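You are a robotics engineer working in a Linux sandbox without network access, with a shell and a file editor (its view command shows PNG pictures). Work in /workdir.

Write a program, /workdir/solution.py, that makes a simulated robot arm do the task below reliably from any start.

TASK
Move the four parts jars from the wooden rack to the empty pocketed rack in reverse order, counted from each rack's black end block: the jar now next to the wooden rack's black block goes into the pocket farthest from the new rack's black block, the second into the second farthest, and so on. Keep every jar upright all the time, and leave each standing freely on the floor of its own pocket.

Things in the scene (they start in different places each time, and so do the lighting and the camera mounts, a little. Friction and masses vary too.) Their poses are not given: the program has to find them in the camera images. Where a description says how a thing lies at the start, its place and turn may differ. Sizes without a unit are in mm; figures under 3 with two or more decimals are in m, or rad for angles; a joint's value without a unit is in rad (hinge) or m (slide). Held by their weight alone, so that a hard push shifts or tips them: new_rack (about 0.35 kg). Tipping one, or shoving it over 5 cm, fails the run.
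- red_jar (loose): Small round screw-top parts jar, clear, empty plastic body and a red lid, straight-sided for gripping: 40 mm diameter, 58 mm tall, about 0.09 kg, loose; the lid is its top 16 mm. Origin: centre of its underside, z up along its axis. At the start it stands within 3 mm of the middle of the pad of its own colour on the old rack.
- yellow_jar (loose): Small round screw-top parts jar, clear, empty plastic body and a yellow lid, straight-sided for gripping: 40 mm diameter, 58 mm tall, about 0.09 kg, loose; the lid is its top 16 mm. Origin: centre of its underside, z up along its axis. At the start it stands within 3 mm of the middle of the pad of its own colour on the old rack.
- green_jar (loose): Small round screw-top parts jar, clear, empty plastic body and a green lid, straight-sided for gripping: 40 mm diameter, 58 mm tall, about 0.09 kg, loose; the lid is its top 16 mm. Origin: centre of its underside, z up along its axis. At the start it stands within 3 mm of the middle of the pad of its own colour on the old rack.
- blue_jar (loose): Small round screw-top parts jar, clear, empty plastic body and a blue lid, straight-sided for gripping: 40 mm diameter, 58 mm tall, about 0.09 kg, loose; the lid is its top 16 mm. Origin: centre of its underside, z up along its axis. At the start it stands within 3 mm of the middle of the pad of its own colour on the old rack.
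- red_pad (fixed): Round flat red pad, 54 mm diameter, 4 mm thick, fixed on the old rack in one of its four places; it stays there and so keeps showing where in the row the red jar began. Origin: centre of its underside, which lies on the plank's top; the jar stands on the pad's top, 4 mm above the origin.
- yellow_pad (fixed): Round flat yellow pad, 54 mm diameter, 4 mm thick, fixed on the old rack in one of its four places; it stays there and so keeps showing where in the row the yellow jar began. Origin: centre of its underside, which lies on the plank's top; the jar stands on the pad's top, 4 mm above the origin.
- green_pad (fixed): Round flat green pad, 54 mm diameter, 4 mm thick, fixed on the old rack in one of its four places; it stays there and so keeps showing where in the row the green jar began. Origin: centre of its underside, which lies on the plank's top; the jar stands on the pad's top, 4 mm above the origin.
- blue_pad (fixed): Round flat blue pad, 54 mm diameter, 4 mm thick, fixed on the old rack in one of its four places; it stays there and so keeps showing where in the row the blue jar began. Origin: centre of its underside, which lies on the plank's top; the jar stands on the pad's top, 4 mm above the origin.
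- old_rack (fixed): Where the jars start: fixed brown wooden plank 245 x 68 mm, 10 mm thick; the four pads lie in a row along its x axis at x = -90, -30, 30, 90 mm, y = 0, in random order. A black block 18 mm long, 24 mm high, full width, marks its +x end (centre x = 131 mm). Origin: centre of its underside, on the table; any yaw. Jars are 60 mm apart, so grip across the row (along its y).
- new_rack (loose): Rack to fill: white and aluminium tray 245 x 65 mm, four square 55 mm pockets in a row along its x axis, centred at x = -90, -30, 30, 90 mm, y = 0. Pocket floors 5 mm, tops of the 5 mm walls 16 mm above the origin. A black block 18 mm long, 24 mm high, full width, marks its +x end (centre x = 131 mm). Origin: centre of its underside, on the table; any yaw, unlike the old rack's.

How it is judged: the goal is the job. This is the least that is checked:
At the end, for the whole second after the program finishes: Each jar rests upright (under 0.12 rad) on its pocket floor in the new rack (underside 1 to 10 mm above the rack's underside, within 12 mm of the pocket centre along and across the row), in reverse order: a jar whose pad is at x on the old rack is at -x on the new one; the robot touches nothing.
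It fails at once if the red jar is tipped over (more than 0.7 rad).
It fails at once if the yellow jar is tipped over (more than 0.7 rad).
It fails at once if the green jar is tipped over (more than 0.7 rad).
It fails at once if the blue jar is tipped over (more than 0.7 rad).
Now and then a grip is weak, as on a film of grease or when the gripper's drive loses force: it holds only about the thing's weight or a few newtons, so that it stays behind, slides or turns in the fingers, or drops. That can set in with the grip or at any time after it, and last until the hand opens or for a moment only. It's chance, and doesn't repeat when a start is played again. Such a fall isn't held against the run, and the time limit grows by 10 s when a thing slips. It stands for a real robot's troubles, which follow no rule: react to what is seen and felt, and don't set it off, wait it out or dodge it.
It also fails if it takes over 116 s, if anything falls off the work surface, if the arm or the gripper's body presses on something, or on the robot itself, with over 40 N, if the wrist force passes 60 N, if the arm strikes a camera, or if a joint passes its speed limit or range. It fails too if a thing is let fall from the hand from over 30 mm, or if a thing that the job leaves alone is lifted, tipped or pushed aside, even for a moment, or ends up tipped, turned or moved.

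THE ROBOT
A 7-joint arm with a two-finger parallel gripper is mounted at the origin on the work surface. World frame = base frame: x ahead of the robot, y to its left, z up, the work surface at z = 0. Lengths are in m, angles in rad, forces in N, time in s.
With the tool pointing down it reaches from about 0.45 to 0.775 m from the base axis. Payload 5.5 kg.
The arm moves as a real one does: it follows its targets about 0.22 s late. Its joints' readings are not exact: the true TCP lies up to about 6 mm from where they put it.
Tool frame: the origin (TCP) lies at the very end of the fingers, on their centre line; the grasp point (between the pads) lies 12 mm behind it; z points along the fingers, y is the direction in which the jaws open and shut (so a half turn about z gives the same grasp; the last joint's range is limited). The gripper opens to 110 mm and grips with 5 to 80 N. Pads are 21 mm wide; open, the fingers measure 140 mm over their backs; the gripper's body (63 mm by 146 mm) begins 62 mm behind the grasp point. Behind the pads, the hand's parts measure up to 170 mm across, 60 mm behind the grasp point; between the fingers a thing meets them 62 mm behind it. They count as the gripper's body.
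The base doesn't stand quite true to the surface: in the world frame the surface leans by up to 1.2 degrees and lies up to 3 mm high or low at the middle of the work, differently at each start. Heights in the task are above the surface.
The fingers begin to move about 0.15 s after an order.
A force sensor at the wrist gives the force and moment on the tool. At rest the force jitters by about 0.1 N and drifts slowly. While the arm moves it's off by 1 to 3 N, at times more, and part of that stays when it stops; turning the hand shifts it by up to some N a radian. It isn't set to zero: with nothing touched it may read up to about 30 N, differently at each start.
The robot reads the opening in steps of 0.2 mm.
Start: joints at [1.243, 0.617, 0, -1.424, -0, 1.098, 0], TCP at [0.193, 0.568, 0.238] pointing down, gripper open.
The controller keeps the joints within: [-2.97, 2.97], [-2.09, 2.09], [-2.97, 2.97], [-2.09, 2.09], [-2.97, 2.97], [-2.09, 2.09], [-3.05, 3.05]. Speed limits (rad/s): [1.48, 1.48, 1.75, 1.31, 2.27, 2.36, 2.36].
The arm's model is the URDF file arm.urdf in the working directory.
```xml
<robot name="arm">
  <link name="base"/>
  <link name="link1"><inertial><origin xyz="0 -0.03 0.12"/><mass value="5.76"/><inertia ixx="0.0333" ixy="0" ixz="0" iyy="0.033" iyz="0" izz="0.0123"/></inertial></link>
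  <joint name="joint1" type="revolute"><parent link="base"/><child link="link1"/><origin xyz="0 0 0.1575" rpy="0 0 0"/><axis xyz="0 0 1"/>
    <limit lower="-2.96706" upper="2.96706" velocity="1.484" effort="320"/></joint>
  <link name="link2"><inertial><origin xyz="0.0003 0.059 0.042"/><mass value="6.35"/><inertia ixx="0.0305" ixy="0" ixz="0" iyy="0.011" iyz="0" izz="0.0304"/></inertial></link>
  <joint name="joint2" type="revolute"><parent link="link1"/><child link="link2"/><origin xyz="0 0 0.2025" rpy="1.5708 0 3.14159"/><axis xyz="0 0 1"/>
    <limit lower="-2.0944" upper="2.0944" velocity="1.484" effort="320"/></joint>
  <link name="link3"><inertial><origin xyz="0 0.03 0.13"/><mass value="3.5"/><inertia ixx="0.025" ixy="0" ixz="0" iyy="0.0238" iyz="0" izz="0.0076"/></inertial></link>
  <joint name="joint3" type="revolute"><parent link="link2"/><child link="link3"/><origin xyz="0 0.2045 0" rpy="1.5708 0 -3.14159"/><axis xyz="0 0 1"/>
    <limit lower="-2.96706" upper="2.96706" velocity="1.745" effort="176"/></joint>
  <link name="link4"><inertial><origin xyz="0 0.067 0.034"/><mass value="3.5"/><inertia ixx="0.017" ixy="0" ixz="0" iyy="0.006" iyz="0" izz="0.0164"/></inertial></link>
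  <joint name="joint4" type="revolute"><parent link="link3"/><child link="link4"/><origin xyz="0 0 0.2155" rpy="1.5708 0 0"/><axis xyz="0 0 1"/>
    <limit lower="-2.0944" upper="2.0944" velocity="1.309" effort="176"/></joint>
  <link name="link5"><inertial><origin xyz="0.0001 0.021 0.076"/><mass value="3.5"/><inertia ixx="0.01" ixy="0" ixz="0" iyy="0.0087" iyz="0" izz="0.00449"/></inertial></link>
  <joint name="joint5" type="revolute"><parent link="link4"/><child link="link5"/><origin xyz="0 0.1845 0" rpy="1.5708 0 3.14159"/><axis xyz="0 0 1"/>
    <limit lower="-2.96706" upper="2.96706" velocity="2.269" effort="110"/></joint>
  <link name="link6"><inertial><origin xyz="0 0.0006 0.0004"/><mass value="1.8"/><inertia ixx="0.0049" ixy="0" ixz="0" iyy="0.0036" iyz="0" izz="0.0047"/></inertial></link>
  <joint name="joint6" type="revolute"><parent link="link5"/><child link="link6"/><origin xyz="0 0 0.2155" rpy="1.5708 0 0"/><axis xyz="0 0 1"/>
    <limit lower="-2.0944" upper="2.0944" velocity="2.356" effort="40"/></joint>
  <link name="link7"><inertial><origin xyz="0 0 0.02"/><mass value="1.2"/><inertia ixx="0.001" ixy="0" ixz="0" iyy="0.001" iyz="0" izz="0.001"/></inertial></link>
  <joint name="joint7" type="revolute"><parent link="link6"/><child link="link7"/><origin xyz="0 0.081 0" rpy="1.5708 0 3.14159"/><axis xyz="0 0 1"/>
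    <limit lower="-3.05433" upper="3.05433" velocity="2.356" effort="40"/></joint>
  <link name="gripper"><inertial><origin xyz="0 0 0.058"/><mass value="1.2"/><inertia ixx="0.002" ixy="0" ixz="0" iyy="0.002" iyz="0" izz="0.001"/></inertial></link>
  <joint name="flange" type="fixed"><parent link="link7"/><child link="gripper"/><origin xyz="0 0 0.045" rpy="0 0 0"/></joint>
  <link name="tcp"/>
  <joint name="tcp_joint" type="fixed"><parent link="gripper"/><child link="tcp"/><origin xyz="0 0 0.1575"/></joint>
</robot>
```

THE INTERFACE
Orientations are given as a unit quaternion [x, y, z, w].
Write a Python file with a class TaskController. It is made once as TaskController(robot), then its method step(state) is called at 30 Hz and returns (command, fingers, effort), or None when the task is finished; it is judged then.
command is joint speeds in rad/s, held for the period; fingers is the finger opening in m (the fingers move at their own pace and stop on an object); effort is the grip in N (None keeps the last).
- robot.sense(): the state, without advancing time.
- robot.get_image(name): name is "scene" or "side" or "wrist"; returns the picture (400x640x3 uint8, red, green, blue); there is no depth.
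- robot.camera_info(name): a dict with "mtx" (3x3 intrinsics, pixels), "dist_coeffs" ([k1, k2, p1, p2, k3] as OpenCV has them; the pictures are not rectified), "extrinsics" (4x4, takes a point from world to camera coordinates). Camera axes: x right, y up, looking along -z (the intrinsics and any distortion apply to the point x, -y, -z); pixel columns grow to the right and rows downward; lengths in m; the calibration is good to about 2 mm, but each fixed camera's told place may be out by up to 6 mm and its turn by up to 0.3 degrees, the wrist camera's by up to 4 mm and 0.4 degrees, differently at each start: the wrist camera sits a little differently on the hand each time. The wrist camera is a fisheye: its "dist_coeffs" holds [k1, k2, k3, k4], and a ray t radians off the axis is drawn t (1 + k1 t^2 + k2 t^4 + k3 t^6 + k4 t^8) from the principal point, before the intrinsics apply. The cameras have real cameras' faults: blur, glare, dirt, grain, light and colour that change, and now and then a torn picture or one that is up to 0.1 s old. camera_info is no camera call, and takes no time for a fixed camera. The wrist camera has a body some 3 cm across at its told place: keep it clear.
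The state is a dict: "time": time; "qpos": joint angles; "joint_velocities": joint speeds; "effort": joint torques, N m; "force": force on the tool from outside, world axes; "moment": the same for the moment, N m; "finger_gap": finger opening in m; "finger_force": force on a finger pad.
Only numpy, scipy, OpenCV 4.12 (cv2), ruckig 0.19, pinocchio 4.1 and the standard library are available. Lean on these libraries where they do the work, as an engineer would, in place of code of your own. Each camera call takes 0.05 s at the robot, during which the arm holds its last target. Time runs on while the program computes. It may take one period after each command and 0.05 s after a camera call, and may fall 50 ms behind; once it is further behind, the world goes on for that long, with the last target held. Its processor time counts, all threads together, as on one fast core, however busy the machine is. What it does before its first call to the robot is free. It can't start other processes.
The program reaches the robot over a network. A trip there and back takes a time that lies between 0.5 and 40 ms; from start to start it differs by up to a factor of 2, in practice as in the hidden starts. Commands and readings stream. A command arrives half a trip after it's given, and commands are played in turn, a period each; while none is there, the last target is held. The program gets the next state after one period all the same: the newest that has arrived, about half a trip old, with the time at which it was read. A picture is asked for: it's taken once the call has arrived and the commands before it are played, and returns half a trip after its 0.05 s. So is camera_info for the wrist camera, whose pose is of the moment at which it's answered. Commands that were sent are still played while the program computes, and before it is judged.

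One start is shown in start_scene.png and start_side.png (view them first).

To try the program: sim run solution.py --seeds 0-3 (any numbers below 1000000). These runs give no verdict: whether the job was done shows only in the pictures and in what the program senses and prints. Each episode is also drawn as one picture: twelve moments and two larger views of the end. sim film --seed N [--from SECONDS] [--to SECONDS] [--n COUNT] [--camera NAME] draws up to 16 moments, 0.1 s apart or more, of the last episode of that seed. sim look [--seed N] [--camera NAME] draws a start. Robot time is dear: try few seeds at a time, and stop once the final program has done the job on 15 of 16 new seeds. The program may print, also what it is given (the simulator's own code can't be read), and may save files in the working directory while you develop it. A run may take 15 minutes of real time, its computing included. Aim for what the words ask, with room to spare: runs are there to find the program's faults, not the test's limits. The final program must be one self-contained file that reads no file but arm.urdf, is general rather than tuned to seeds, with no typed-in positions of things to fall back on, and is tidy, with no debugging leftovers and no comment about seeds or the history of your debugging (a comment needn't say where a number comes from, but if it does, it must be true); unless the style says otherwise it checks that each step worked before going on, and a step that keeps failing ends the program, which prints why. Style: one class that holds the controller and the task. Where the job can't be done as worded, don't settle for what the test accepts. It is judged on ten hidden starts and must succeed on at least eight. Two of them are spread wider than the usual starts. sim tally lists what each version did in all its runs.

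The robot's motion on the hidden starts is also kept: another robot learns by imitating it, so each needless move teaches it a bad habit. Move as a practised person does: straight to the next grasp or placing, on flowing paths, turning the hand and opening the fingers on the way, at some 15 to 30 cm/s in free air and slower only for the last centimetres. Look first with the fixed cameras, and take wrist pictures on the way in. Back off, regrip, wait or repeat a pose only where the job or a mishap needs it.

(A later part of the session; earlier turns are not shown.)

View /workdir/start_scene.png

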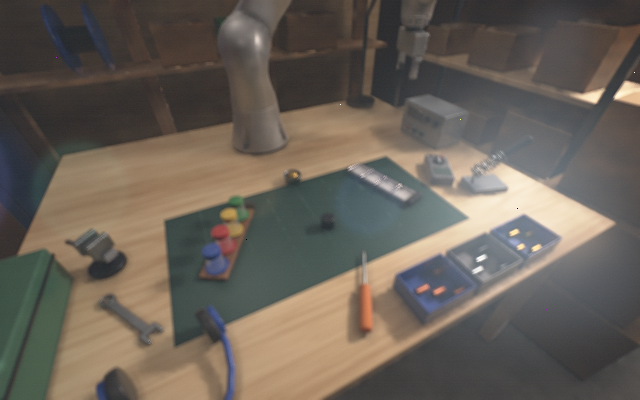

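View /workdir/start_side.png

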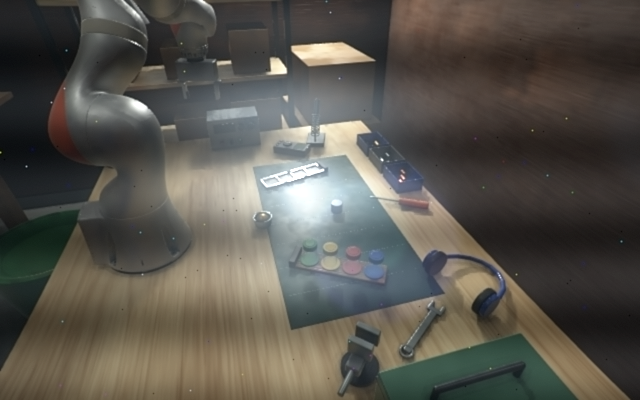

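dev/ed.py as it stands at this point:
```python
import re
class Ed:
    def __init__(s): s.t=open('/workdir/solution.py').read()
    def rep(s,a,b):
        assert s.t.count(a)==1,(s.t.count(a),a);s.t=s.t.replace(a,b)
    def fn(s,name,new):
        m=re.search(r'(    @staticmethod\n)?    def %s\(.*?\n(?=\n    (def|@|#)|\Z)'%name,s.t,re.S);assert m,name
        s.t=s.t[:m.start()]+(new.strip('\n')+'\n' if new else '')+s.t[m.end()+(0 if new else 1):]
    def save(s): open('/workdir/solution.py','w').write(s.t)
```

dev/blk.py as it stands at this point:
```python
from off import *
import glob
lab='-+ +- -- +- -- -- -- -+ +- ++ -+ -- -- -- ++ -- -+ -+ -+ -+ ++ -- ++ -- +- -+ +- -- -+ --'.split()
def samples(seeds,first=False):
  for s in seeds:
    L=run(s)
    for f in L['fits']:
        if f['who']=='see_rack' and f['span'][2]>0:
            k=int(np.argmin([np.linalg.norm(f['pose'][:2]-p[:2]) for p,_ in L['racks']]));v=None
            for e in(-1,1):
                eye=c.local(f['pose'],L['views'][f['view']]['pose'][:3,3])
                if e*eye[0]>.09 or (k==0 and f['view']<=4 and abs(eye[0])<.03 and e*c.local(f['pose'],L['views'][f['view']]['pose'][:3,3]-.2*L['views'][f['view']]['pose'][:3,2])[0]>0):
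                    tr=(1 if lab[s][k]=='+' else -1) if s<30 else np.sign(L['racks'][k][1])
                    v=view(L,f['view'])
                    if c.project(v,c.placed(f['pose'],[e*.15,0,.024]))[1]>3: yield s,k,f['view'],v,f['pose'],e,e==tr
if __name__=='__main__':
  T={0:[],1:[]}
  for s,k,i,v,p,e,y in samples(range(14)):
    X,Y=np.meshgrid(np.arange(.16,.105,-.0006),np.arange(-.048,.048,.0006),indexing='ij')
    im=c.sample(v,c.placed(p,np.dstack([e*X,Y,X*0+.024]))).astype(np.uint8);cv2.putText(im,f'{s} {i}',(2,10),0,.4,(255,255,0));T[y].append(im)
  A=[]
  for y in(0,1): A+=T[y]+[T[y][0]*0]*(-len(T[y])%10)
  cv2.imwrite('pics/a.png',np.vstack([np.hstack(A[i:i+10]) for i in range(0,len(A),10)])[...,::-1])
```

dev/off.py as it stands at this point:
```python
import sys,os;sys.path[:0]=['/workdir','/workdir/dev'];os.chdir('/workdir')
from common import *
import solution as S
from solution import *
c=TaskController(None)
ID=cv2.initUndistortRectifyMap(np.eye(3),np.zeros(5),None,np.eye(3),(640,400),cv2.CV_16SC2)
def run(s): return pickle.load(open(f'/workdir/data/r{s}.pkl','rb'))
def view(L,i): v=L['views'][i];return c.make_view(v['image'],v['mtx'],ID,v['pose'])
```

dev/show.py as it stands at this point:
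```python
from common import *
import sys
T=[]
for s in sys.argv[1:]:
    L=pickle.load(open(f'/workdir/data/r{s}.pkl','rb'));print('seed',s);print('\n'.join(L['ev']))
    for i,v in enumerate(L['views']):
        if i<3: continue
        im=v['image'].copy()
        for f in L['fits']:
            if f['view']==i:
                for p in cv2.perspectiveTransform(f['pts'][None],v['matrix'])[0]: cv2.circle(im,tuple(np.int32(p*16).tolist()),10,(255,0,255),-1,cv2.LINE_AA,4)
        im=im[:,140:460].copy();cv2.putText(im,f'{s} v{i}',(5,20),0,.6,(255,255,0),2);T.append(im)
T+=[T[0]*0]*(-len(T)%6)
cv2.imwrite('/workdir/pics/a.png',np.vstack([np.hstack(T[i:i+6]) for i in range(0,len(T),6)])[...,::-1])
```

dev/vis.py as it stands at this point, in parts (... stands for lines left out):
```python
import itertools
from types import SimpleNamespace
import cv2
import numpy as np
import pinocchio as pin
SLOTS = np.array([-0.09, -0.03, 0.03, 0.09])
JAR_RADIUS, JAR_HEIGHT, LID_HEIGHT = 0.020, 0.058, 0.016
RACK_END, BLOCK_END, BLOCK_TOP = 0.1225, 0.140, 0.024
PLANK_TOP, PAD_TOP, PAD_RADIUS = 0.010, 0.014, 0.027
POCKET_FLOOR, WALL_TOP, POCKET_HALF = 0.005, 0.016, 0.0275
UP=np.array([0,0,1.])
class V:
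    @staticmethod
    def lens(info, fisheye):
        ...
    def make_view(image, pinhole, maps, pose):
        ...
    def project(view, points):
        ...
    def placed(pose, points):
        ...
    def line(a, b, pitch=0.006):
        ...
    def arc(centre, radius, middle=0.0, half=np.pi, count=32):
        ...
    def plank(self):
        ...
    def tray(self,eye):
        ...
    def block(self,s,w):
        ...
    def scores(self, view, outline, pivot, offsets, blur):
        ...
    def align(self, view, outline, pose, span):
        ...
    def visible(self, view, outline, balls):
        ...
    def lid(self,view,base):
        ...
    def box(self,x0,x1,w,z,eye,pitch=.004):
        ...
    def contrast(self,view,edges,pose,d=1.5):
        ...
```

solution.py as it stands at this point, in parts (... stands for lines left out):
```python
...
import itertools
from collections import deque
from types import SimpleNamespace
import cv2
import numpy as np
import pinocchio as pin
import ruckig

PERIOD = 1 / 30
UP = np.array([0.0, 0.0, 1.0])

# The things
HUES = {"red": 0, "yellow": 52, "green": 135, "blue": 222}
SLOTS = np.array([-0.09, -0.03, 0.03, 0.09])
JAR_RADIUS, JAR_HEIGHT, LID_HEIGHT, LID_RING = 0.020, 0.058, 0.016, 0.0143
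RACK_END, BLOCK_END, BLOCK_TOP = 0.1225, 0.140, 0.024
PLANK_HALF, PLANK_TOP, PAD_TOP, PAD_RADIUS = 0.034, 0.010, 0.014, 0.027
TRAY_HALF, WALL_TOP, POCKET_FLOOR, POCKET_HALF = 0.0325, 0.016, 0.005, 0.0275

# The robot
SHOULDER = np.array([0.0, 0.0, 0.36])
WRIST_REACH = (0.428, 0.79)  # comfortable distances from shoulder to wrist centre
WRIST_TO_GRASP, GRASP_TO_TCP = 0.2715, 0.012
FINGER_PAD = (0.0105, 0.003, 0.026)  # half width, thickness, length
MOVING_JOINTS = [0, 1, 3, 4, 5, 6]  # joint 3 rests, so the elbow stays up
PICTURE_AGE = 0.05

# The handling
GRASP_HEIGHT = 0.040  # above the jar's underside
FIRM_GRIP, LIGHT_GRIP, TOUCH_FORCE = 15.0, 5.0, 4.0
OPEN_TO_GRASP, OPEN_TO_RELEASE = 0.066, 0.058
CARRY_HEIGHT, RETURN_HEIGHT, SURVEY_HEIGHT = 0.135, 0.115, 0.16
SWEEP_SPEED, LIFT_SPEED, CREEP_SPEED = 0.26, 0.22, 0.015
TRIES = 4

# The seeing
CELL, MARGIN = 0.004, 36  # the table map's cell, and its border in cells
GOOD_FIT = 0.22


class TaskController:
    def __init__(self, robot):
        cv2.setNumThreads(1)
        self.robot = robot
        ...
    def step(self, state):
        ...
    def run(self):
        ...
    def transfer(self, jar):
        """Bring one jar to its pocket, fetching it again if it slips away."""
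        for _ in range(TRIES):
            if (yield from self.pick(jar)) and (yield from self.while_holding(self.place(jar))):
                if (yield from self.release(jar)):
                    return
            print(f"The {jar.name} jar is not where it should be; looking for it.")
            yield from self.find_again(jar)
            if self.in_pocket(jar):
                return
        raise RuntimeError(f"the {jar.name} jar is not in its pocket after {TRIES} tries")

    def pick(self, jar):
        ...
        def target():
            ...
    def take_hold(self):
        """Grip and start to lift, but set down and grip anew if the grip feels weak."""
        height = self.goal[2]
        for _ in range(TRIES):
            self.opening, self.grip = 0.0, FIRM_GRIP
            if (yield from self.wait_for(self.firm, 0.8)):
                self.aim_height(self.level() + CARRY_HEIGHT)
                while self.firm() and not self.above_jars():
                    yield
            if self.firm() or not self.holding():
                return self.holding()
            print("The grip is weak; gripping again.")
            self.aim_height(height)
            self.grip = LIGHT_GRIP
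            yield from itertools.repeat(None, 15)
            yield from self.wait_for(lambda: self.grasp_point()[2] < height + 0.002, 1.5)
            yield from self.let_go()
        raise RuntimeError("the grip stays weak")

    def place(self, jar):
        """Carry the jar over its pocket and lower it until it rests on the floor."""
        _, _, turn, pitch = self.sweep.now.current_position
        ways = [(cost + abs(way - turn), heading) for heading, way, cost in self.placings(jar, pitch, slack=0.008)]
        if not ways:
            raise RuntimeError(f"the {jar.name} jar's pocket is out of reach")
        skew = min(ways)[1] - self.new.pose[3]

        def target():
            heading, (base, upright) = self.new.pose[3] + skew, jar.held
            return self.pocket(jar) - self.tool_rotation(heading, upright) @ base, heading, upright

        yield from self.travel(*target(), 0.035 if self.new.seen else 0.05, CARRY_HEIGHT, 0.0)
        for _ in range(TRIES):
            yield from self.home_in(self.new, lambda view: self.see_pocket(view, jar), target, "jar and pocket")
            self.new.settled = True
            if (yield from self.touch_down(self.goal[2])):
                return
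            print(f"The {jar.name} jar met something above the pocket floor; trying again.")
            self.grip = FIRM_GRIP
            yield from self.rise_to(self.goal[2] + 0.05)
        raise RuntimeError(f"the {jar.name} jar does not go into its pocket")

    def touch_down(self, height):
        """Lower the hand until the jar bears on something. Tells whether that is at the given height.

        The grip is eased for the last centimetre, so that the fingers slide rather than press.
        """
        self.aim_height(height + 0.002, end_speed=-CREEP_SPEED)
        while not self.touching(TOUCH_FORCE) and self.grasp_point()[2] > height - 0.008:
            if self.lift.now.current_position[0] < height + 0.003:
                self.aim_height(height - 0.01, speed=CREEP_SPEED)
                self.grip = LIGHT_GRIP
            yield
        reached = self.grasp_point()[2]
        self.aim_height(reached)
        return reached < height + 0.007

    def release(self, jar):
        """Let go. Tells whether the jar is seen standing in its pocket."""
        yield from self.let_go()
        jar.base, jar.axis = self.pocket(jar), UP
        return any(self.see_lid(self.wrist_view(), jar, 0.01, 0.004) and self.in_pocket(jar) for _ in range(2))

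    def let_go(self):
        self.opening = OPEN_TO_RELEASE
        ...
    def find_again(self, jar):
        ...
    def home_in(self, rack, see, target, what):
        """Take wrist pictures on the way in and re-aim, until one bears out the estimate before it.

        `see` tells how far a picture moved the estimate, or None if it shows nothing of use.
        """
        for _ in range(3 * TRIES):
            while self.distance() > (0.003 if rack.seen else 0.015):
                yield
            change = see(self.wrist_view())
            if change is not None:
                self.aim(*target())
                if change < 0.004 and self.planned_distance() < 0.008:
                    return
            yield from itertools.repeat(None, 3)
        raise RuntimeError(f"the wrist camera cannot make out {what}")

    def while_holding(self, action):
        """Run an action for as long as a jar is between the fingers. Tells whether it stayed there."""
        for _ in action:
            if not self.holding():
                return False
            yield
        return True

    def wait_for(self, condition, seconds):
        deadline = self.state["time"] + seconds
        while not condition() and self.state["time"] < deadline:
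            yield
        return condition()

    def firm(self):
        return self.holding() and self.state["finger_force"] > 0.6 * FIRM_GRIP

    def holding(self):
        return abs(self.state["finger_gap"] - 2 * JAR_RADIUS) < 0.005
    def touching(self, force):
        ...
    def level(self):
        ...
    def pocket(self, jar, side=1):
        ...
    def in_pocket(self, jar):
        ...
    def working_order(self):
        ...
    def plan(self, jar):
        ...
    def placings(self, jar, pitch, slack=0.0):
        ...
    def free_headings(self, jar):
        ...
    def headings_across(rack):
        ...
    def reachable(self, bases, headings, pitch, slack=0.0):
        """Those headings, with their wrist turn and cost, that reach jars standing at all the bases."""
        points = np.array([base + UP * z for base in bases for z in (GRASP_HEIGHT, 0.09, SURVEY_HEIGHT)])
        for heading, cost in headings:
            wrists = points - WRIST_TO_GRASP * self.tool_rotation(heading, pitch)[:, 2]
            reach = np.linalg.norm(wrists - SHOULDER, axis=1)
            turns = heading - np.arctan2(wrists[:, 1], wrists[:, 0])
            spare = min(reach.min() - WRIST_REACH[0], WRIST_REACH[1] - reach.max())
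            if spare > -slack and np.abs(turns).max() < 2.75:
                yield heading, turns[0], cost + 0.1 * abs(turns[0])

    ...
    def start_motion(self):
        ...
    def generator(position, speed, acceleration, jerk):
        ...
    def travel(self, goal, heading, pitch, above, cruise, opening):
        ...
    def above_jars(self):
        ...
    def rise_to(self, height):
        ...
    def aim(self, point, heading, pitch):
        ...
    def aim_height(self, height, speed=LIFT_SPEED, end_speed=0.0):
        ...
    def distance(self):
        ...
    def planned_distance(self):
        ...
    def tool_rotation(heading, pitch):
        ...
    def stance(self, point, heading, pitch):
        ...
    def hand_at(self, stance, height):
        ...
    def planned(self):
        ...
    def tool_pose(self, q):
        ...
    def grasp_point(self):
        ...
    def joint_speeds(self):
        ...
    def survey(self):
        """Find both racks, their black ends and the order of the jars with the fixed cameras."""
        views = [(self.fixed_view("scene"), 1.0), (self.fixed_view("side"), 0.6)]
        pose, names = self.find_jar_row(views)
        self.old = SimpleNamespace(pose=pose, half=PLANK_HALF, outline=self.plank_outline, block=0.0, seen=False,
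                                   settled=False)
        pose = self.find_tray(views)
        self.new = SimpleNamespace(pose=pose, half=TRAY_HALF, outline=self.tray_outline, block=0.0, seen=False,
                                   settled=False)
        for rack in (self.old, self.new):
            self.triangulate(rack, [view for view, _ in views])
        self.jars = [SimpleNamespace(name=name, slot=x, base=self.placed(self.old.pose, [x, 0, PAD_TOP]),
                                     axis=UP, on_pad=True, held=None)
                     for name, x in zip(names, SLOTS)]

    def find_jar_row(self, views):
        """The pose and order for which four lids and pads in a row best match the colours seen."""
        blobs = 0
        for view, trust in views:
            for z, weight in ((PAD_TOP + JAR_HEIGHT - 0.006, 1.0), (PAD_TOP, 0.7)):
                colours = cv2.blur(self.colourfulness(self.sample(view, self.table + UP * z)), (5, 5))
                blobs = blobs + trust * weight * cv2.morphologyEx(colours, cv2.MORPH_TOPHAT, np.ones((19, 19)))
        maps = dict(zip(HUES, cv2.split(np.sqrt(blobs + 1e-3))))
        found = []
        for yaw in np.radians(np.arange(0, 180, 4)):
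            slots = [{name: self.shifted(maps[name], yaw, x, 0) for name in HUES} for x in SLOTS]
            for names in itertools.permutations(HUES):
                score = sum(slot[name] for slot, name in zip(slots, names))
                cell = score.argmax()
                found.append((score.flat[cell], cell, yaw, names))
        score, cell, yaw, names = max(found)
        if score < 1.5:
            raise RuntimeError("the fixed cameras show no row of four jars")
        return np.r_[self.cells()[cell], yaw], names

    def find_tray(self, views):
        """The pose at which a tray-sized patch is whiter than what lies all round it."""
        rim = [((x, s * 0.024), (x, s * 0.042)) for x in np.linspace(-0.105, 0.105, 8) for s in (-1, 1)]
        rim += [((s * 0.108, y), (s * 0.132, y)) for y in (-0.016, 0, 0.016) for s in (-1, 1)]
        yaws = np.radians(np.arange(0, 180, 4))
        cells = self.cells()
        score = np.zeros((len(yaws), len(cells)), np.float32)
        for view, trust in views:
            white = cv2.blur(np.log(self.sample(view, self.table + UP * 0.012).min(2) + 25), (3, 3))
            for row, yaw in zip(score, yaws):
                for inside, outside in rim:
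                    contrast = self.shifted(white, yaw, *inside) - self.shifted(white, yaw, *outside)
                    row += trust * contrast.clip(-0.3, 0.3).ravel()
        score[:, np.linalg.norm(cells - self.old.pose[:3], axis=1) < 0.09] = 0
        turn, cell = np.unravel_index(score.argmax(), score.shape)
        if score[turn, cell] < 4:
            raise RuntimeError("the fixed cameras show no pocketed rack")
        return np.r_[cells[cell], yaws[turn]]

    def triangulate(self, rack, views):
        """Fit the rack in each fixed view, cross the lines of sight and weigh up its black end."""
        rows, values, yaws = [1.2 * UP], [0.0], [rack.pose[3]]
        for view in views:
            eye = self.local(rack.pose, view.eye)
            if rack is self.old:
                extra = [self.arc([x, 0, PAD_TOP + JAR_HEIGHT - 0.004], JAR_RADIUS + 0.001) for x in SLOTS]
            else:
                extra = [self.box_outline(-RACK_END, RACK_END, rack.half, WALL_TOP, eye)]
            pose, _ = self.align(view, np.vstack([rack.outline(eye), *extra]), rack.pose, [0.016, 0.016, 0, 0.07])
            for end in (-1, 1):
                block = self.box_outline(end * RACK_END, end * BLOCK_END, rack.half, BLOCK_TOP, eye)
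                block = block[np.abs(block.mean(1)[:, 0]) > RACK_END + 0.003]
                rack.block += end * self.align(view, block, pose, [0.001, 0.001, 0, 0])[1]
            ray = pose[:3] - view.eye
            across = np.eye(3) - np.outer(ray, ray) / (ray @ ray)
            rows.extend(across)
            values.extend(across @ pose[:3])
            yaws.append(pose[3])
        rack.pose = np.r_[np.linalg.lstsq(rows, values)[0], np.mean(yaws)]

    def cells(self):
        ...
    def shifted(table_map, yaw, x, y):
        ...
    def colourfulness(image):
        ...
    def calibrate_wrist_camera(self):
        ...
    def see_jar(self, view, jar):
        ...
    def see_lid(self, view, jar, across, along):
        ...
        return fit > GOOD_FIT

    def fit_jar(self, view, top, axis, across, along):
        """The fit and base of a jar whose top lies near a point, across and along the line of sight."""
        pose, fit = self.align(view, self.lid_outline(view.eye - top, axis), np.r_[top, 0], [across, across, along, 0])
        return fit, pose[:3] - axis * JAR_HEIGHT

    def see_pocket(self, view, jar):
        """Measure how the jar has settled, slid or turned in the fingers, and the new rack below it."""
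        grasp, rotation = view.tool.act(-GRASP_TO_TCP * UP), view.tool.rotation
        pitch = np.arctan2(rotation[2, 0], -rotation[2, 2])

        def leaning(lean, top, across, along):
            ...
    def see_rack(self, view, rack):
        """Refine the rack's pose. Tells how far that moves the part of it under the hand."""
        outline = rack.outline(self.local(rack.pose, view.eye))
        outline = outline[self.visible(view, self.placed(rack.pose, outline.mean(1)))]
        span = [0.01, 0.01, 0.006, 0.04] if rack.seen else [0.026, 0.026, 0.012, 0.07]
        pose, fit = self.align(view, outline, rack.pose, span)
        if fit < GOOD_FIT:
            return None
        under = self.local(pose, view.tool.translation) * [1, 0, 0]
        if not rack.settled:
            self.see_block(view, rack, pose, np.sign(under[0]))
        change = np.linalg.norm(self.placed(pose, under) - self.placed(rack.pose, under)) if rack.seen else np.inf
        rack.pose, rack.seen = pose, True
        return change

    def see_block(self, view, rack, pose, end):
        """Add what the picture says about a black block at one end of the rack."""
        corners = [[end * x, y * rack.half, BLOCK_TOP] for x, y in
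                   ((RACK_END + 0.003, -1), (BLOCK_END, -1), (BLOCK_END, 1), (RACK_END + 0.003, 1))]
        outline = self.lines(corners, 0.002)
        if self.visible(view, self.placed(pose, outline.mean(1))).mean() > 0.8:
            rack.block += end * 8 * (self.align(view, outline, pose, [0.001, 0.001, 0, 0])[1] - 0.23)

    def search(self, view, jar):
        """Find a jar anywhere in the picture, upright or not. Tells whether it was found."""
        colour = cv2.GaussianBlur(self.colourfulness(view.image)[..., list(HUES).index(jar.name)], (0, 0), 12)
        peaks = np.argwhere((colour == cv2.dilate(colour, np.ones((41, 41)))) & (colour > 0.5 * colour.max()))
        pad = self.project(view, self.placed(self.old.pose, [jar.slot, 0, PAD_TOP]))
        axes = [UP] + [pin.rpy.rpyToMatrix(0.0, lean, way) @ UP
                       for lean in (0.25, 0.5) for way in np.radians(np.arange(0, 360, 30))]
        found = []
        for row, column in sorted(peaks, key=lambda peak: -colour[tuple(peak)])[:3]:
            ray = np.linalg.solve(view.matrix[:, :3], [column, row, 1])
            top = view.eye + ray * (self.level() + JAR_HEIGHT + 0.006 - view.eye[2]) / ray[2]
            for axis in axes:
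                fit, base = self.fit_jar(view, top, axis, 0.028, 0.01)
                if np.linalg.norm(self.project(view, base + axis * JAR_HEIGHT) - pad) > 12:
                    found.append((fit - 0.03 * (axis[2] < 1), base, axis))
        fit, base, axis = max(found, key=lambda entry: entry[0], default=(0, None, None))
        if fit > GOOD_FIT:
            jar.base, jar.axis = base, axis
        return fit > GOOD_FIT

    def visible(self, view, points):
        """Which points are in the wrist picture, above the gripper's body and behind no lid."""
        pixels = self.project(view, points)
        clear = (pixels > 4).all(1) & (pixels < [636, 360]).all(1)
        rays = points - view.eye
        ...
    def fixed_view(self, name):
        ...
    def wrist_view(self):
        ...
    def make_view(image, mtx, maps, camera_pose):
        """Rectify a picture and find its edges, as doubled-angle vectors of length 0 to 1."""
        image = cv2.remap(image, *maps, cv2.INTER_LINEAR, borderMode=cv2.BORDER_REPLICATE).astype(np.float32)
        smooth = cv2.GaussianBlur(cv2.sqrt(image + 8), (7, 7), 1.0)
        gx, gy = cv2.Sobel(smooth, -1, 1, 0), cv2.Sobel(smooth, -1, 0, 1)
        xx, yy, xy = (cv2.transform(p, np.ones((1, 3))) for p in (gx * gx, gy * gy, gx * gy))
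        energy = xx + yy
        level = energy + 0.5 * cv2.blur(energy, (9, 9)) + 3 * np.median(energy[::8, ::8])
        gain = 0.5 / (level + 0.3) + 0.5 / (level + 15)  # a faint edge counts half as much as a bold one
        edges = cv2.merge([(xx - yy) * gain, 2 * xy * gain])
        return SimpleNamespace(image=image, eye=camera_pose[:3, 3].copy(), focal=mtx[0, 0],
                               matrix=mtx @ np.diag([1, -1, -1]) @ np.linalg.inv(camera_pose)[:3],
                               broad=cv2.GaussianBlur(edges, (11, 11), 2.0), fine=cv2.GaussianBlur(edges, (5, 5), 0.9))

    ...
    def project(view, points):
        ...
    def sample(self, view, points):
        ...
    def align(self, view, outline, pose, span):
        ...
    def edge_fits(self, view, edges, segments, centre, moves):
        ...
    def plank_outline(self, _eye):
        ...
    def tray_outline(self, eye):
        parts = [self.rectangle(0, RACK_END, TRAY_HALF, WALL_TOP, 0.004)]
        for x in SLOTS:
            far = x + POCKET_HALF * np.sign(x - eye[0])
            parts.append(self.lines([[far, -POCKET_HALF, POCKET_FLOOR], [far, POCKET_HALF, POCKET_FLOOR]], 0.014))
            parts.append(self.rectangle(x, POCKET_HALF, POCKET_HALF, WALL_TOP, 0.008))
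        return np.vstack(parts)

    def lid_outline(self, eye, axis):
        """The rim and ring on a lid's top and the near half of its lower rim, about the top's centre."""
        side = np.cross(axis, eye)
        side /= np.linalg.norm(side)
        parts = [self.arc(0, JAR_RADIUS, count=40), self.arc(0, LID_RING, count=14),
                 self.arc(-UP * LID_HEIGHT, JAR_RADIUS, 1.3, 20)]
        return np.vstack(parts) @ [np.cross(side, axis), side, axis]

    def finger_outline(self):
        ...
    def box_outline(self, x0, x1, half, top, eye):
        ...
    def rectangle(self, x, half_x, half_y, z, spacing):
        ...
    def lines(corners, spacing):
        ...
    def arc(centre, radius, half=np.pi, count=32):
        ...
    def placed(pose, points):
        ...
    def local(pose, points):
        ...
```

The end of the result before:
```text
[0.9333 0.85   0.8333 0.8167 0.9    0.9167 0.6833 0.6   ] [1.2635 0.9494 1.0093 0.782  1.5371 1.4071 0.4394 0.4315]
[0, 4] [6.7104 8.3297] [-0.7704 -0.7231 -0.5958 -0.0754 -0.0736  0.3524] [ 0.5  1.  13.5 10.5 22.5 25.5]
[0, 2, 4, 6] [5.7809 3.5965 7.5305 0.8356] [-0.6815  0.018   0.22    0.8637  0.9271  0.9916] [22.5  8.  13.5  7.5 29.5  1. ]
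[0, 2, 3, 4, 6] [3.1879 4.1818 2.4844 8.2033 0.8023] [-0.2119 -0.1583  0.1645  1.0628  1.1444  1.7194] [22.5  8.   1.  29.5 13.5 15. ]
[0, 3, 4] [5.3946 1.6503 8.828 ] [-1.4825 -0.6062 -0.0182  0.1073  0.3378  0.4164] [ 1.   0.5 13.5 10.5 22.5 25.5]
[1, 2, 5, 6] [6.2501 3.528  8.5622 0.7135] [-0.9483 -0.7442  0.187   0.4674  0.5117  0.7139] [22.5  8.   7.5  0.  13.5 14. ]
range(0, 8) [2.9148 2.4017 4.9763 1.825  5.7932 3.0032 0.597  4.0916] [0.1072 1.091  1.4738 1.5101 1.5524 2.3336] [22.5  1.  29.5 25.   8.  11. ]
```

```bash
cd /workdir/dev; python - <<'E'
from ed import *
e=Ed()
e.rep("JAR_RADIUS, JAR_HEIGHT, LID_HEIGHT, LID_RING = 0.020, 0.058, 0.016, 0.0143","JAR_RADIUS, JAR_HEIGHT, LID_HEIGHT = 0.020, 0.058, 0.016\nLID_RIM, LID_RING = 0.0197, 0.0141  # radii of the edges seen on a lid")
e.rep("FIRM_GRIP, LIGHT_GRIP, TOUCH_FORCE = 15.0, 5.0, 4.0","GRIP, TIGHT_GRIP, TOUCH_FORCE = 10.0, 25.0, 4.0")
e.rep("            self.grip = LIGHT_GRIP\n            yield from itertools","            yield from itertools")
e.rep("            self.grip = FIRM_GRIP\n            yield from self.rise_to","            yield from self.rise_to")
e.fn('touch_down','''
    def touch_down(self, height):
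        """Lower the hand until the jar bears on something. Tells whether that is at the given height.

        With the usual grip the fingers slide on the jar before they can press it down hard.
        """
        self.aim_height(height + 0.002, end_speed=-CREEP_SPEED)
        while not self.touching(TOUCH_FORCE) and self.grasp_point()[2] > height - 0.007:
            to_go = self.planned()[0][2] - height
            if to_go < 0.015:
                self.grip = GRIP
            if to_go < 0.003:
                self.aim_height(height - 0.01, speed=CREEP_SPEED)
            yield
        reached = self.grasp_point()[2]
        self.aim_height(reached)
        return reached < height + 0.007
''')
e.fn('while_holding','''
    def while_holding(self, action):
        """Run an action for as long as a jar is between the fingers. Tells whether it stayed there.

        Should the force on the pads sag high above the racks, the hand squeezes harder.
        """
        for _ in action:
            if not self.holding():
                return False
            if not self.firm() and self.above_jars():
                self.grip = TIGHT_GRIP
            yield
        return True
''')
e.t=e.t.replace("FIRM_GRIP","GRIP")
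e.rep("self.triangulate(rack, [view for view, _ in views])","self.triangulate(rack, views)")
e.rep("        for view in views:\n            eye","        for view, trust in views:\n            eye")
e.rep('''                rack.block += end * self.align(view, block, pose, [0.001, 0.001, 0, 0])[1]
''','''                _, fit = self.align(view, block, pose, [0.001, 0.001, 0, 0])
                hue, darkness = self.block_contrast(view, rack, pose, end, 0.018)
                rack.block += end * (fit + trust * (0.5 * hue + 0.25 * darkness)) / 2
''')
e.fn('see_block','''
    def see_block(self, view, rack, pose, end):
        """Weigh up a block at one end. Unlike a shadow, it shows both an outline and a change of hue."""
        corners = [[end * x, y * rack.half, BLOCK_TOP] for x, y in
                   ((RACK_END + 0.003, -1), (BLOCK_END, -1), (BLOCK_END, 1), (RACK_END + 0.003, 1))]
        outline = self.lines(corners, 0.002)
        if self.visible(view, self.placed(pose, outline.mean(1))).mean() > 0.8:
            _, fit = self.align(view, outline, pose, [0.001, 0.001, 0, 0])
            hue, _ = self.block_contrast(view, rack, pose, end, 0.003)
            rack.block += end * np.log(np.clip(min(fit / 0.18, hue / 0.4), 0.4, 2.5))

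    def block_contrast(self, view, rack, pose, end, gap):
        """How much the corners of a block's place differ in hue and darkness from the table beside them."""
        def colour(x, y):
            patch = np.dstack(np.meshgrid(end * np.linspace(*x, 8), np.linspace(*y, 8), BLOCK_TOP - 0.002))
            rgb = self.sample(view, self.placed(pose, patch)).mean((0, 1))
            return (rgb - rgb.mean()) / (rgb.mean() + 5), np.log(rgb[1] + 10)

        contrasts = []
        for side in (-1, 1):
            x, y = BLOCK_END - np.array([0.01, 0.002]), side * (rack.half - np.array([0.012, 0.003]))
            beyond = gap + np.array([0, 0.007])
            tint, light = colour(x, y)
            for table_tint, table_light in (colour(x, side * (rack.half + beyond)), colour(BLOCK_END + beyond, y)):
                hue = np.linalg.norm(tint - table_tint) / (np.linalg.norm(table_tint) + 0.03)
                contrasts.append([hue, table_light - light])
        return np.clip(np.median(contrasts, 0), [0, -0.3], [1, 0.5])
''')
e.rep("self.arc(0, JAR_RADIUS, count=40)","self.arc(0, LID_RIM, count=40)")
e.rep("self.arc(-UP * LID_HEIGHT, JAR_RADIUS,","self.arc(-UP * LID_HEIGHT, LID_RIM,")
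e.save()
E
cat > t6.py <<'E'
from blk import *
class Rb:
    def __init__(s,d): s.d=d;s.i=0
    def get_image(s,n): s.i+=1;return s.d[n][s.i%2]
    def camera_info(s,n): return s.d[n+'_info']
R=[]
for s in range(30):
    c.robot=Rb(load(s));c.survey()
    for k,r in enumerate((c.old,c.new)): R.append((round(float(r.block*(1 if lab[s][k]=='+' else -1)),2),s,k))
print(sorted(R)[:10],np.median([r[0] for r in R]))
R=[];c.jars=[]
for s,k,i,v,p,e,y in samples(range(14)):
    r=SimpleNamespace(half=[PLANK_HALF,TRAY_HALF][k],block=0);c.see_block(v,r,p,e);R.append((round(float(r.block*e*(1 if y else -1)),2),s,i,bool(y)))
print(sorted(R)[:10])
E
OMP_NUM_THREADS=1 python t6.py
```

```text
[(-0.05, 8, 0), (-0.03, 29, 1), (-0.01, 1, 0), (-0.01, 22, 1), (0.09, 28, 0), (0.12, 25, 1), (0.13, 13, 1), (0.14, 15, 0), (0.16, 19, 0), (0.17, 25, 0)] 0.365
[(0.19, 10, 16, False), (0.29, 8, 5, True), (0.38, 10, 15, False), (0.4, 2, 3, True), (0.4, 2, 4, True), (0.41, 0, 4, False), (0.44, 1, 3, True), (0.48, 6, 14, True), (0.54, 4, 3, True), (0.56, 1, 13, True)]
```

```bash
cd /workdir; cat > dev/t7.py <<'E'
from off import *
src=open('solution.py').read()
G='gain = 0.5 / (level + 0.3) + 0.5 / (level + 15)'
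T='parts = [self.rectangle(0, RACK_END, TRAY_HALF, WALL_TOP, 0.004)]'
var={'base':[], 'g3':[(G,'gain = 0.4 / (level + 0.3) + 0.4 / (level + 15)+0.4/(level+150)')],'g1':[(G,'gain = 0.5 / (level + 1) + 0.6 / (level + 60)')],
'ends':[(T,T+'+[self.lines([[x,-TRAY_HALF,WALL_TOP],[x,TRAY_HALF,WALL_TOP]],.004) for x in(-RACK_END,RACK_END)]')],'floor':[('POCKET_FLOOR]], 0.014','POCKET_FLOOR]], 0.008')]}
var['g1+floor']=var['g1']+var['floor'];var['all']=var['g1+floor']+var['ends']
Ls={s:run(s) for s in range(14)}
for name,reps in var.items():
    t=src
    for a,b in reps: assert a in t;t=t.replace(a,b)
    ns={};exec(t,ns);k=ns['TaskController'](None);rng=np.random.default_rng(0);E=[];txt=''
    for s,L in Ls.items():
        P=[];base=None
        for f in L['fits']:
            if f['who']=='leaning': base=f['pose'][:3]-UP*.058
            if f['who']=='see_pocket': base=f['pose'][:3]
            if f['who']=='see_rack' and f['span'][2]>0 and np.linalg.norm(f['pose'][:2]-L['racks'][1][0][:2])<.03:
                V=L['views'][f['view']];v=k.make_view(V['image'],V['mtx'],ID,V['pose']);k.jars=[SimpleNamespace(base=base)];v.tool=SimpleNamespace(translation=base)
                for _ in range(2):
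                    r=SimpleNamespace(pose=f['pose']+rng.uniform(-1,1,4)*[.004,.004,.003,.015],outline=k.tray_outline,seen=True,settled=True);k.see_rack(v,r)
                    u=k.local(r.pose,base)*[1,0,0];P.append(k.local(L['racks'][1][0],k.placed(r.pose,u))-u)
        P=np.array(P)*1e3;E.append(P-np.median(P,0))
        if s==0: txt=str(P[:,0].round(1))
    E=np.vstack(E[1:]);print(name,E.std(0).round(2),np.abs(E).max(0).round(1),txt)
E
OMP_NUM_THREADS=1 python dev/t7.py
```

```text
base [1.04 1.08 1.92] [6.5 4.1 8.8] [ 0.1  0.1  5.5  0.5 -1.5 -4.8  0.3  0.2 -0.1 -0.2]
g3 [0.96 1.08 1.93] [6.4 4.  9.1] [ 0.1  0.1  5.4  0.5  5.8 -4.5  0.3  0.2 -0.2 -0.2]
g1 [0.97 1.08 1.92] [6.4 4.  9.1] [ 0.1  0.1  5.4  0.4 -1.5 -4.8  0.3  0.2 -0.2 -0.2]
ends [1.03 1.08 1.95] [6.1 3.7 9.1] [ 0.1  0.1  0.6  0.5 -1.5 -4.8  0.2  0.2 -0.2 -0.2]
floor [0.72 1.08 1.89] [4.3 4.  8.7] [ 0.1  0.1  5.6  0.5  5.8 -4.5  0.2  0.2 -0.2 -0.2]
g1+floor [0.77 1.08 1.91] [4.3 4.  9.1] [ 0.1  0.   5.6  0.5  5.8 -4.7  0.2  0.2 -0.2 -0.2]
all [0.98 1.08 1.96] [6.4 4.1 8.8] [ 0.1  0.1  0.5  0.5  5.8 -4.7  0.2  0.2 -0.2 -0.2]
```

```bash
cd /workdir; python - <<'E'
t=open('dev/t7.py').read()
t=t.replace("Ls={","""PL=lambda x:[('fits - 0.015','fits - %s'%x)]
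var={'floor p.05':var['floor']+PL(.05),'floor p.1':var['floor']+PL(.1),'fl+ends p.05':var['floor']+var['ends']+PL(.05),'fl+ends p.1':var['floor']+var['ends']+PL(.1),'p.1':PL(.1)}
Ls={""").replace("        if s==0: txt=str(P[:,0].round(1))","        if s==0 or np.abs(E[-1][:,0]).max()>3: txt+='\\n   %d'%s+str(P[:,0].round(1))")
open('dev/t7.py','w').write(t)
E
OMP_NUM_THREADS=1 python dev/t7.py; python dev/show.py 8 4| grep -e see_rack -e seed
```

```text
floor p.05 [0.72 1.07 1.97] [4.2 3.9 8.7] 
   0[ 0.2  0.1  5.4  0.5 -1.4 -4.7  0.2  0.2 -0.  -0.3]
   9[-3.6  1.6  0.8  0.9  1.5  1.3  0.7  0.6  0.4  0.4  0.1  0.3]
floor p.1 [0.76 1.08 2.08] [4.7 4.1 8.9] 
   0[ 0.3  0.1  5.1  0.1 -1.3 -4.8 -4.7  0.2  0.  -0.3]
   2[ 0.1  0.7  0.3  0.4  0.2  0.2  0.4  0.3 -0.2 -4.5]
fl+ends p.05 [0.82 1.08 2.02] [4.5 4.1 8.6] 
   0[ 0.4  0.   0.5  0.4 -1.4 -4.7  0.2  0.2 -0.1 -0.4]
   9[ 2.2 -3.9  1.   1.1  1.7  1.5  0.6  0.6  0.4  0.4  0.   0.3]
fl+ends p.1 [0.8  1.08 2.09] [4.5 4.1 8.7] 
   0[ 0.4  0.   0.5  0.2 -1.3 -4.8 -3.3  0.2 -0.1 -0.4]
   1[-2.3 -1.7 -2.2 -2.2  1.6 -1.3  0.3 -0.1]
   9[ 2.2 -3.9  0.9  1.   1.9  1.6  0.7  0.5  0.4  0.4  0.   0.3]
p.1 [0.78 1.08 2.08] [4.3 4.1 8.8] 
   0[ 0.4  0.1  5.2  0.1 -1.4 -4.8 -4.7  0.2  0.  -0.3]
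   1[-2.3 -1.8 -2.2 -2.2  1.6 -1.3  0.4 -0.1]
   9[ 2.  -3.8  0.6  0.9  1.7  1.4  0.6  0.5  0.4  0.4  0.   0.2]
seed 8
3.33 v3 see_rack 122 [ 493.5  156.1    1.3 1789.6] [ -4.   -5.4   3.6 -16.1] 0.65
3.80 v4 see_rack 93 [ 494.   157.1   -0.4 1789.6] [ 0.5  1.  -1.7  0. ] 0.63
7.00 v5 see_rack 131 [ 597.6 -166.7   -0.1 2313.2] [ -1.8  -2.    1.3 -39.9] 0.49
7.50 v6 see_rack 95 [ 597.  -165.7    0.4 2322. ] [-0.7  1.   0.5  8.8] 0.52
11.59 v8 see_rack 140 [ 493.4  157.4   -0.4 1788.3] [-0.5  0.3  0.  -1.3] 0.64
14.99 v9 see_rack 171 [ 596.8 -167.5    0.1 2319.5] [-0.2 -1.7 -0.3 -2.4] 0.56
19.05 v11 see_rack 147 [ 492.6  156.9   -0.4 1790.4] [-0.8 -0.5  0.   2.2] 0.63
22.55 v12 see_rack 165 [ 595.9 -169.9   -8.3 2321. ] [-0.9 -2.4 -8.4  1.4] 0.60
22.92 v13 see_rack 131 [ 596.6 -168.2   -1.8 2319.7] [ 0.6  1.7  6.5 -1.3] 0.58
23.08 v14 see_rack 130 [ 596.5 -168.1   -0.9 2323.1] [-0.   0.1  0.9  3.5] 0.59
27.24 v16 see_rack 114 [ 491.8  156.7   -1.  1788.8] [-0.8 -0.3 -0.5 -1.7] 0.66
30.81 v17 see_rack 155 [ 595.1 -169.     0.8 2320.5] [-1.4 -0.9  1.7 -2.7] 0.60
seed 4
3.27 v3 see_rack 106 [580.4  88.1   3.1 486.3] [ 0.7 -8.7  1.  -9. ] 0.65
3.87 v4 see_rack 95 [581.2  89.2   2.2 492.5] [ 0.8  1.1 -0.8  6.2] 0.69
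6.43 v5 see_rack 120 [ 560.8 -158.3    1.1 1087.7] [  1.4  -8.2  -1.4 -15.3] 0.41
6.97 v6 see_rack 92 [ 561.5 -157.3    2.  1101.6] [ 0.7  1.   0.9 13.9] 0.58
10.43 v8 see_rack 141 [580.9  90.2   3.3 494.5] [-0.4  1.   1.   2. ] 0.65
13.26 v9 see_rack 165 [ 559.8 -156.7    2.  1083.4] [ -1.7   0.6   0.  -18.2] 0.61
16.88 v11 see_rack 133 [580.9  90.5   3.5 495.7] [0.  0.3 0.3 1.2] 0.67
19.98 v12 see_rack 162 [ 559.9 -156.9    0.3 1082. ] [ 0.1 -0.3 -1.7 -1.5] 0.57
23.48 v14 see_rack 97 [581.6  91.3   3.2 495.7] [ 0.7  0.8 -0.3  0. ] 0.68
26.88 v15 see_rack 147 [ 558.3 -157.4   -6.  1092.2] [-1.6 -0.5 -6.3 10.2] 0.61
27.04 v16 see_rack 136 [ 560.6 -156.2    1.7 1085.1] [ 2.4  1.2  7.7 -7.1] 0.57
27.30 v17 see_rack 122 [ 561.  -156.     2.2 1083.7] [ 0.4  0.3  0.5 -1.4] 0.56
```

```bash
cd /workdir/dev; python - <<'E'
from ed import *
e=Ed()
e.rep("POCKET_FLOOR]], 0.014","POCKET_FLOOR]], 0.008")
e.rep('''        parts = [self.rectangle(0, RACK_END, TRAY_HALF, WALL_TOP, 0.004)]
''','''        """The wall tops, with the two ends counted twice, and the foot of each pocket's far wall."""
        parts = [self.rectangle(0, RACK_END, TRAY_HALF, WALL_TOP, 0.004)]
        parts += [self.lines([[x, -TRAY_HALF, WALL_TOP], [x, TRAY_HALF, WALL_TOP]], 0.004)
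                  for x in (-RACK_END, RACK_END)]
''')
e.rep('''            self.see_block(view, rack, pose, np.sign(under[0]))
''','''            self.see_block(view, rack, pose, np.sign(under[0]))
        elif fit < CLEAR_FIT:  # in glare only the long sides show, and they tell nothing along the row
            pose[:3] = self.placed(pose, self.local(pose, rack.pose[:3]) * [1, 0, 0])
''')
e.rep("GOOD_FIT = 0.22","GOOD_FIT, CLEAR_FIT = 0.22, 0.42")
e.rep('''            wrists = points - WRIST_TO_GRASP * self.tool_rotation(heading, pitch)[:, 2]
            reach = np.linalg.norm(wrists - SHOULDER, axis=1)
            turns = heading - np.arctan2(wrists[:, 1], wrists[:, 0])
            spare = min(reach.min() - WRIST_REACH[0], WRIST_REACH[1] - reach.max())
            if spare > -slack and np.abs(turns).max() < 2.75:
                yield heading, turns[0], cost + 0.1 * abs(turns[0])''','''            wrists = points - WRIST_TO_GRASP * self.tool_rotation(heading, pitch)[:, 2] - SHOULDER
            reach = np.linalg.norm(wrists, axis=1)
            turns = heading - np.arctan2(wrists[:, 1], wrists[:, 0])
            spare = min(reach.min() - WRIST_REACH[0], WRIST_REACH[1] - reach.max())
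            if spare < -slack or np.abs(turns).max() > 2.75 + 20 * slack:
                continue
            forearm_slant = np.arcsin(reach / ARM_LENGTH) + np.arcsin(wrists[:, 2] / reach)
            if np.min(forearm_slant + pitch * np.cos(turns)) > 0.3 - 5 * slack:  # a straight wrist is singular
                yield heading, turns[0], cost + 0.1 * abs(turns[0])''')
e.rep("SHOULDER = np.array([0.0, 0.0, 0.36])","SHOULDER, ARM_LENGTH = np.array([0.0, 0.0, 0.36]), 0.82")
e.save()
E
cat > kin.py <<'E'
from off import *
import io,contextlib
class K(TaskController):
    def calibrate_wrist_camera(s): pass
    def wrist_view(s): pass
    def survey(s):
        s.old,s.new=[SimpleNamespace(pose=p+s.rng.uniform(-1,1,4)*[.01,.01,.004,.05],true=p,block=1,seen=False,settled=False) for p in s.P]
        s.jars=[SimpleNamespace(name=n,slot=x,base=s.placed(s.old.pose,[x,0,PAD_TOP]),axis=UP,on_pad=True,held=None) for n,x in zip(HUES,SLOTS)]
    def see_rack(s,v,r):
        ch=0 if r.seen else 1;r.pose=r.true;r.seen=True;return ch
    def see_lid(s,*a): return True
    def see_pocket(s,v,j): return s.see_rack(v,s.new)
    def release(s,j):
        s.err.append(np.linalg.norm((s.grasp_point()-s.pocket(j))[:2]));s.pit.append(round(np.degrees(s.sweep.now.current_position[3])));return (yield from super().release(j))
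    def take_hold(s):
        s.err.append(min(np.linalg.norm((s.grasp_point()-j.base)[:2]) for j in s.jars));return (yield from super().take_hold())
def trial(i):
    rng=np.random.default_rng(i);k=K(None);k.rng=rng;k.err=[];k.pit=[];sg=rng.choice([-1,1]);k.P=[]
    for g in(sg,-sg):
        r=rng.uniform(.42,.73);a=g*rng.uniform(.2,.75);k.P.append(np.array([r*np.cos(a),r*np.sin(a),rng.uniform(-.008,.008),rng.uniform(0,np.pi)]))
    q=np.array([1.243,.617,0,-1.424,0,1.098,0]);t=q.copy();m=q.copy();gap=.11;sp=tilt=dev=v=0;q6=9;out=io.StringIO();last=None;turn=0
    with contextlib.redirect_stdout(out):
      for n in range(3400):
        r=k.step(dict(time=n/30,qpos=q.copy(),force=np.zeros(3),finger_gap=gap,finger_force=10*(gap<.0401)))
        if r is None: break
        t+=r[0]/30;m+=(t-m)*.25;q+=(m-q)*.25;gap=max(.04,gap+np.clip(r[1]-gap,-.005,.005));sp=max(sp,np.abs(r[0]/k.model.velocityLimit).max());turn+=abs(r[0][6])/30
        p,R=k.planned();T=k.tool_pose(t);dev=max(dev,np.linalg.norm(T.act(-.012*UP)-p)*(n>3));q6=min(q6,t[5]);g=k.grasp_point()
        if last is not None: v=max(v,np.linalg.norm(g-last)*30)
        last=g
    bad='All four' not in out.getvalue() or dev>.002 or max(k.err)>.002 or sp>.84
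    if bad or i<8: print(i,'BAD'*int(bad),[round(float(np.hypot(*p[:2])),3) for p in k.P],'t %.0f sp %.2f dev %.4f q6 %.2f v %.2f err %.4f turn %.1f'%(n/30,sp,dev,q6,v,max(k.err,default=0),turn),k.pit,out.getvalue().strip()[:60])
from multiprocessing import Pool
with Pool(4) as p: p.map(trial,range(300))
E
OMP_NUM_THREADS=1 python kin.py
```

```text
0  [0.504, 0.703] t 34 sp 0.55 dev 0.0000 q6 0.45 v 0.33 err 0.0001 turn 2.1 [0, 0, 0, 0] All four jars stand in their pockets.
1  [0.715, 0.551] t 40 sp 0.56 dev 0.0000 q6 0.55 v 0.31 err 0.0001 turn 2.9 [0, 0, 0, 0] All four jars stand in their pockets.
2  [0.513, 0.646] t 36 sp 0.41 dev 0.0000 q6 0.53 v 0.31 err 0.0001 turn 2.6 [0, 0, 0, 0] All four jars stand in their pockets.
3  [0.493, 0.554] t 37 sp 0.38 dev 0.0000 q6 0.50 v 0.28 err 0.0001 turn 0.6 [0, 0, 0, 6] All four jars stand in their pockets.
4  [0.579, 0.537] t 41 sp 0.50 dev 0.0000 q6 0.42 v 0.27 err 0.0001 turn 7.8 [0, 0, 0, 0] All four jars stand in their pockets.
5  [0.67, 0.539] t 36 sp 0.52 dev 0.0000 q6 0.45 v 0.32 err 0.0001 turn 6.5 [0, 0, 0, 0] All four jars stand in their pockets.
6  [0.526, 0.616] t 39 sp 0.33 dev 0.0000 q6 0.45 v 0.30 err 0.0001 turn 8.5 [0, 0, 0, 0] All four jars stand in their pockets.
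7  [0.698, 0.691] t 36 sp 0.57 dev 0.0000 q6 0.74 v 0.30 err 0.0001 turn 5.6 [0, 0, 0, 0] All four jars stand in their pockets.
multiprocessing.pool.RemoteTraceback: 
"""
Traceback (most recent call last):
  File "/workdir/dev/kin.py", line 24, in trial
    r=k.step(dict(time=n/30,qpos=q.copy(),force=np.zeros(3),finger_gap=gap,finger_force=10*(gap<.0401)))
  File "/workdir/solution.py", line 76, in step
    return self.joint_speeds(), self.opening, self.grip
           ~~~~~~~~~~~~~~~~~^^
  File "/workdir/solution.py", line 427, in joint_speeds
    axis.otg.update(axis.now, axis.next)
    ~~~~~~~~~~~~~~~^^^^^^^^^^^^^^^^^^^^^
ruckig.RuckigError: 
[ruckig] error in step 2 in dof: 2 for t sync: 0.000000 input: 
inp.synchronization = Synchronization.Phase
inp.current_position = [0.4303212140424688, -0.2306026020029274, -0.7305114912796462, 0.05235987755982997]
inp.current_velocity = [2.081668171172169e-17, -9.71445146547012e-17, 8.326672684688674e-16, 1.734723475976807e-17]
inp.current_acceleration = [0, 0, 0, 0]
inp.target_position = [0.4303212140424686, -0.2306026020029273, -0.7305114912796467, 0.05235987755982989]
inp.target_velocity = [0, 0, 0, 0]
inp.target_acceleration = [0, 0, 0, 0]
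inp.max_velocity = [0.182, 0.6041998198451365, 1.6, 0.6]
inp.max_acceleration = [0.6, 1.4, 4.5, 2]
inp.max_jerk = [4, 9, 30, 12]
inp.max_position = [inf, inf, inf, inf]
inp.min_position = [-inf, -inf, -inf, -inf]

"""

The above exception was the direct cause of the following exception:

Traceback (most recent call last):
  File "/workdir/dev/kin.py", line 33, in <module>
    with Pool(4) as p: p.map(trial,range(300))
                       ~~~~~^^^^^^^^^^^^^^^^^^
ruckig.RuckigError: 
[ruckig] error in step 2 in dof: 2 for t sync: 0.000000 input: 
inp.synchronization = Synchronization.Phase
inp.current_position = [0.4303212140424688, -0.2306026020029274, -0.7305114912796462, 0.05235987755982997]
inp.current_velocity = [2.081668171172169e-17, -9.71445146547012e-17, 8.326672684688674e-16, 1.734723475976807e-17]
inp.current_acceleration = [0, 0, 0, 0]
inp.target_position = [0.4303212140424686, -0.2306026020029273, -0.7305114912796467, 0.05235987755982989]
inp.target_velocity = [0, 0, 0, 0]
inp.target_acceleration = [0, 0, 0, 0]
inp.max_velocity = [0.182, 0.6041998198451365, 1.6, 0.6]
inp.max_acceleration = [0.6, 1.4, 4.5, 2]
inp.max_jerk = [4, 9, 30, 12]
inp.max_position = [inf, inf, inf, inf]
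inp.min_position = [-inf, -inf, -inf, -inf]
```

```bash
cd /workdir/dev; python - <<'E'
from ed import *
e=Ed()
e.rep('''            axis.otg.update(axis.now, axis.next)
            axis.next.pass_to_input(axis.now)
''','''            try:
                axis.otg.update(axis.now, axis.next)
                axis.next.pass_to_input(axis.now)
            except ruckig.RuckigError:  # rounding can defeat it: coast for a period and plan afresh
                axis.now.current_position += PERIOD * np.array(axis.now.current_velocity)
''')
e.save()
E
OMP_NUM_THREADS=1 python kin.py | grep -e BAD -e rror
```

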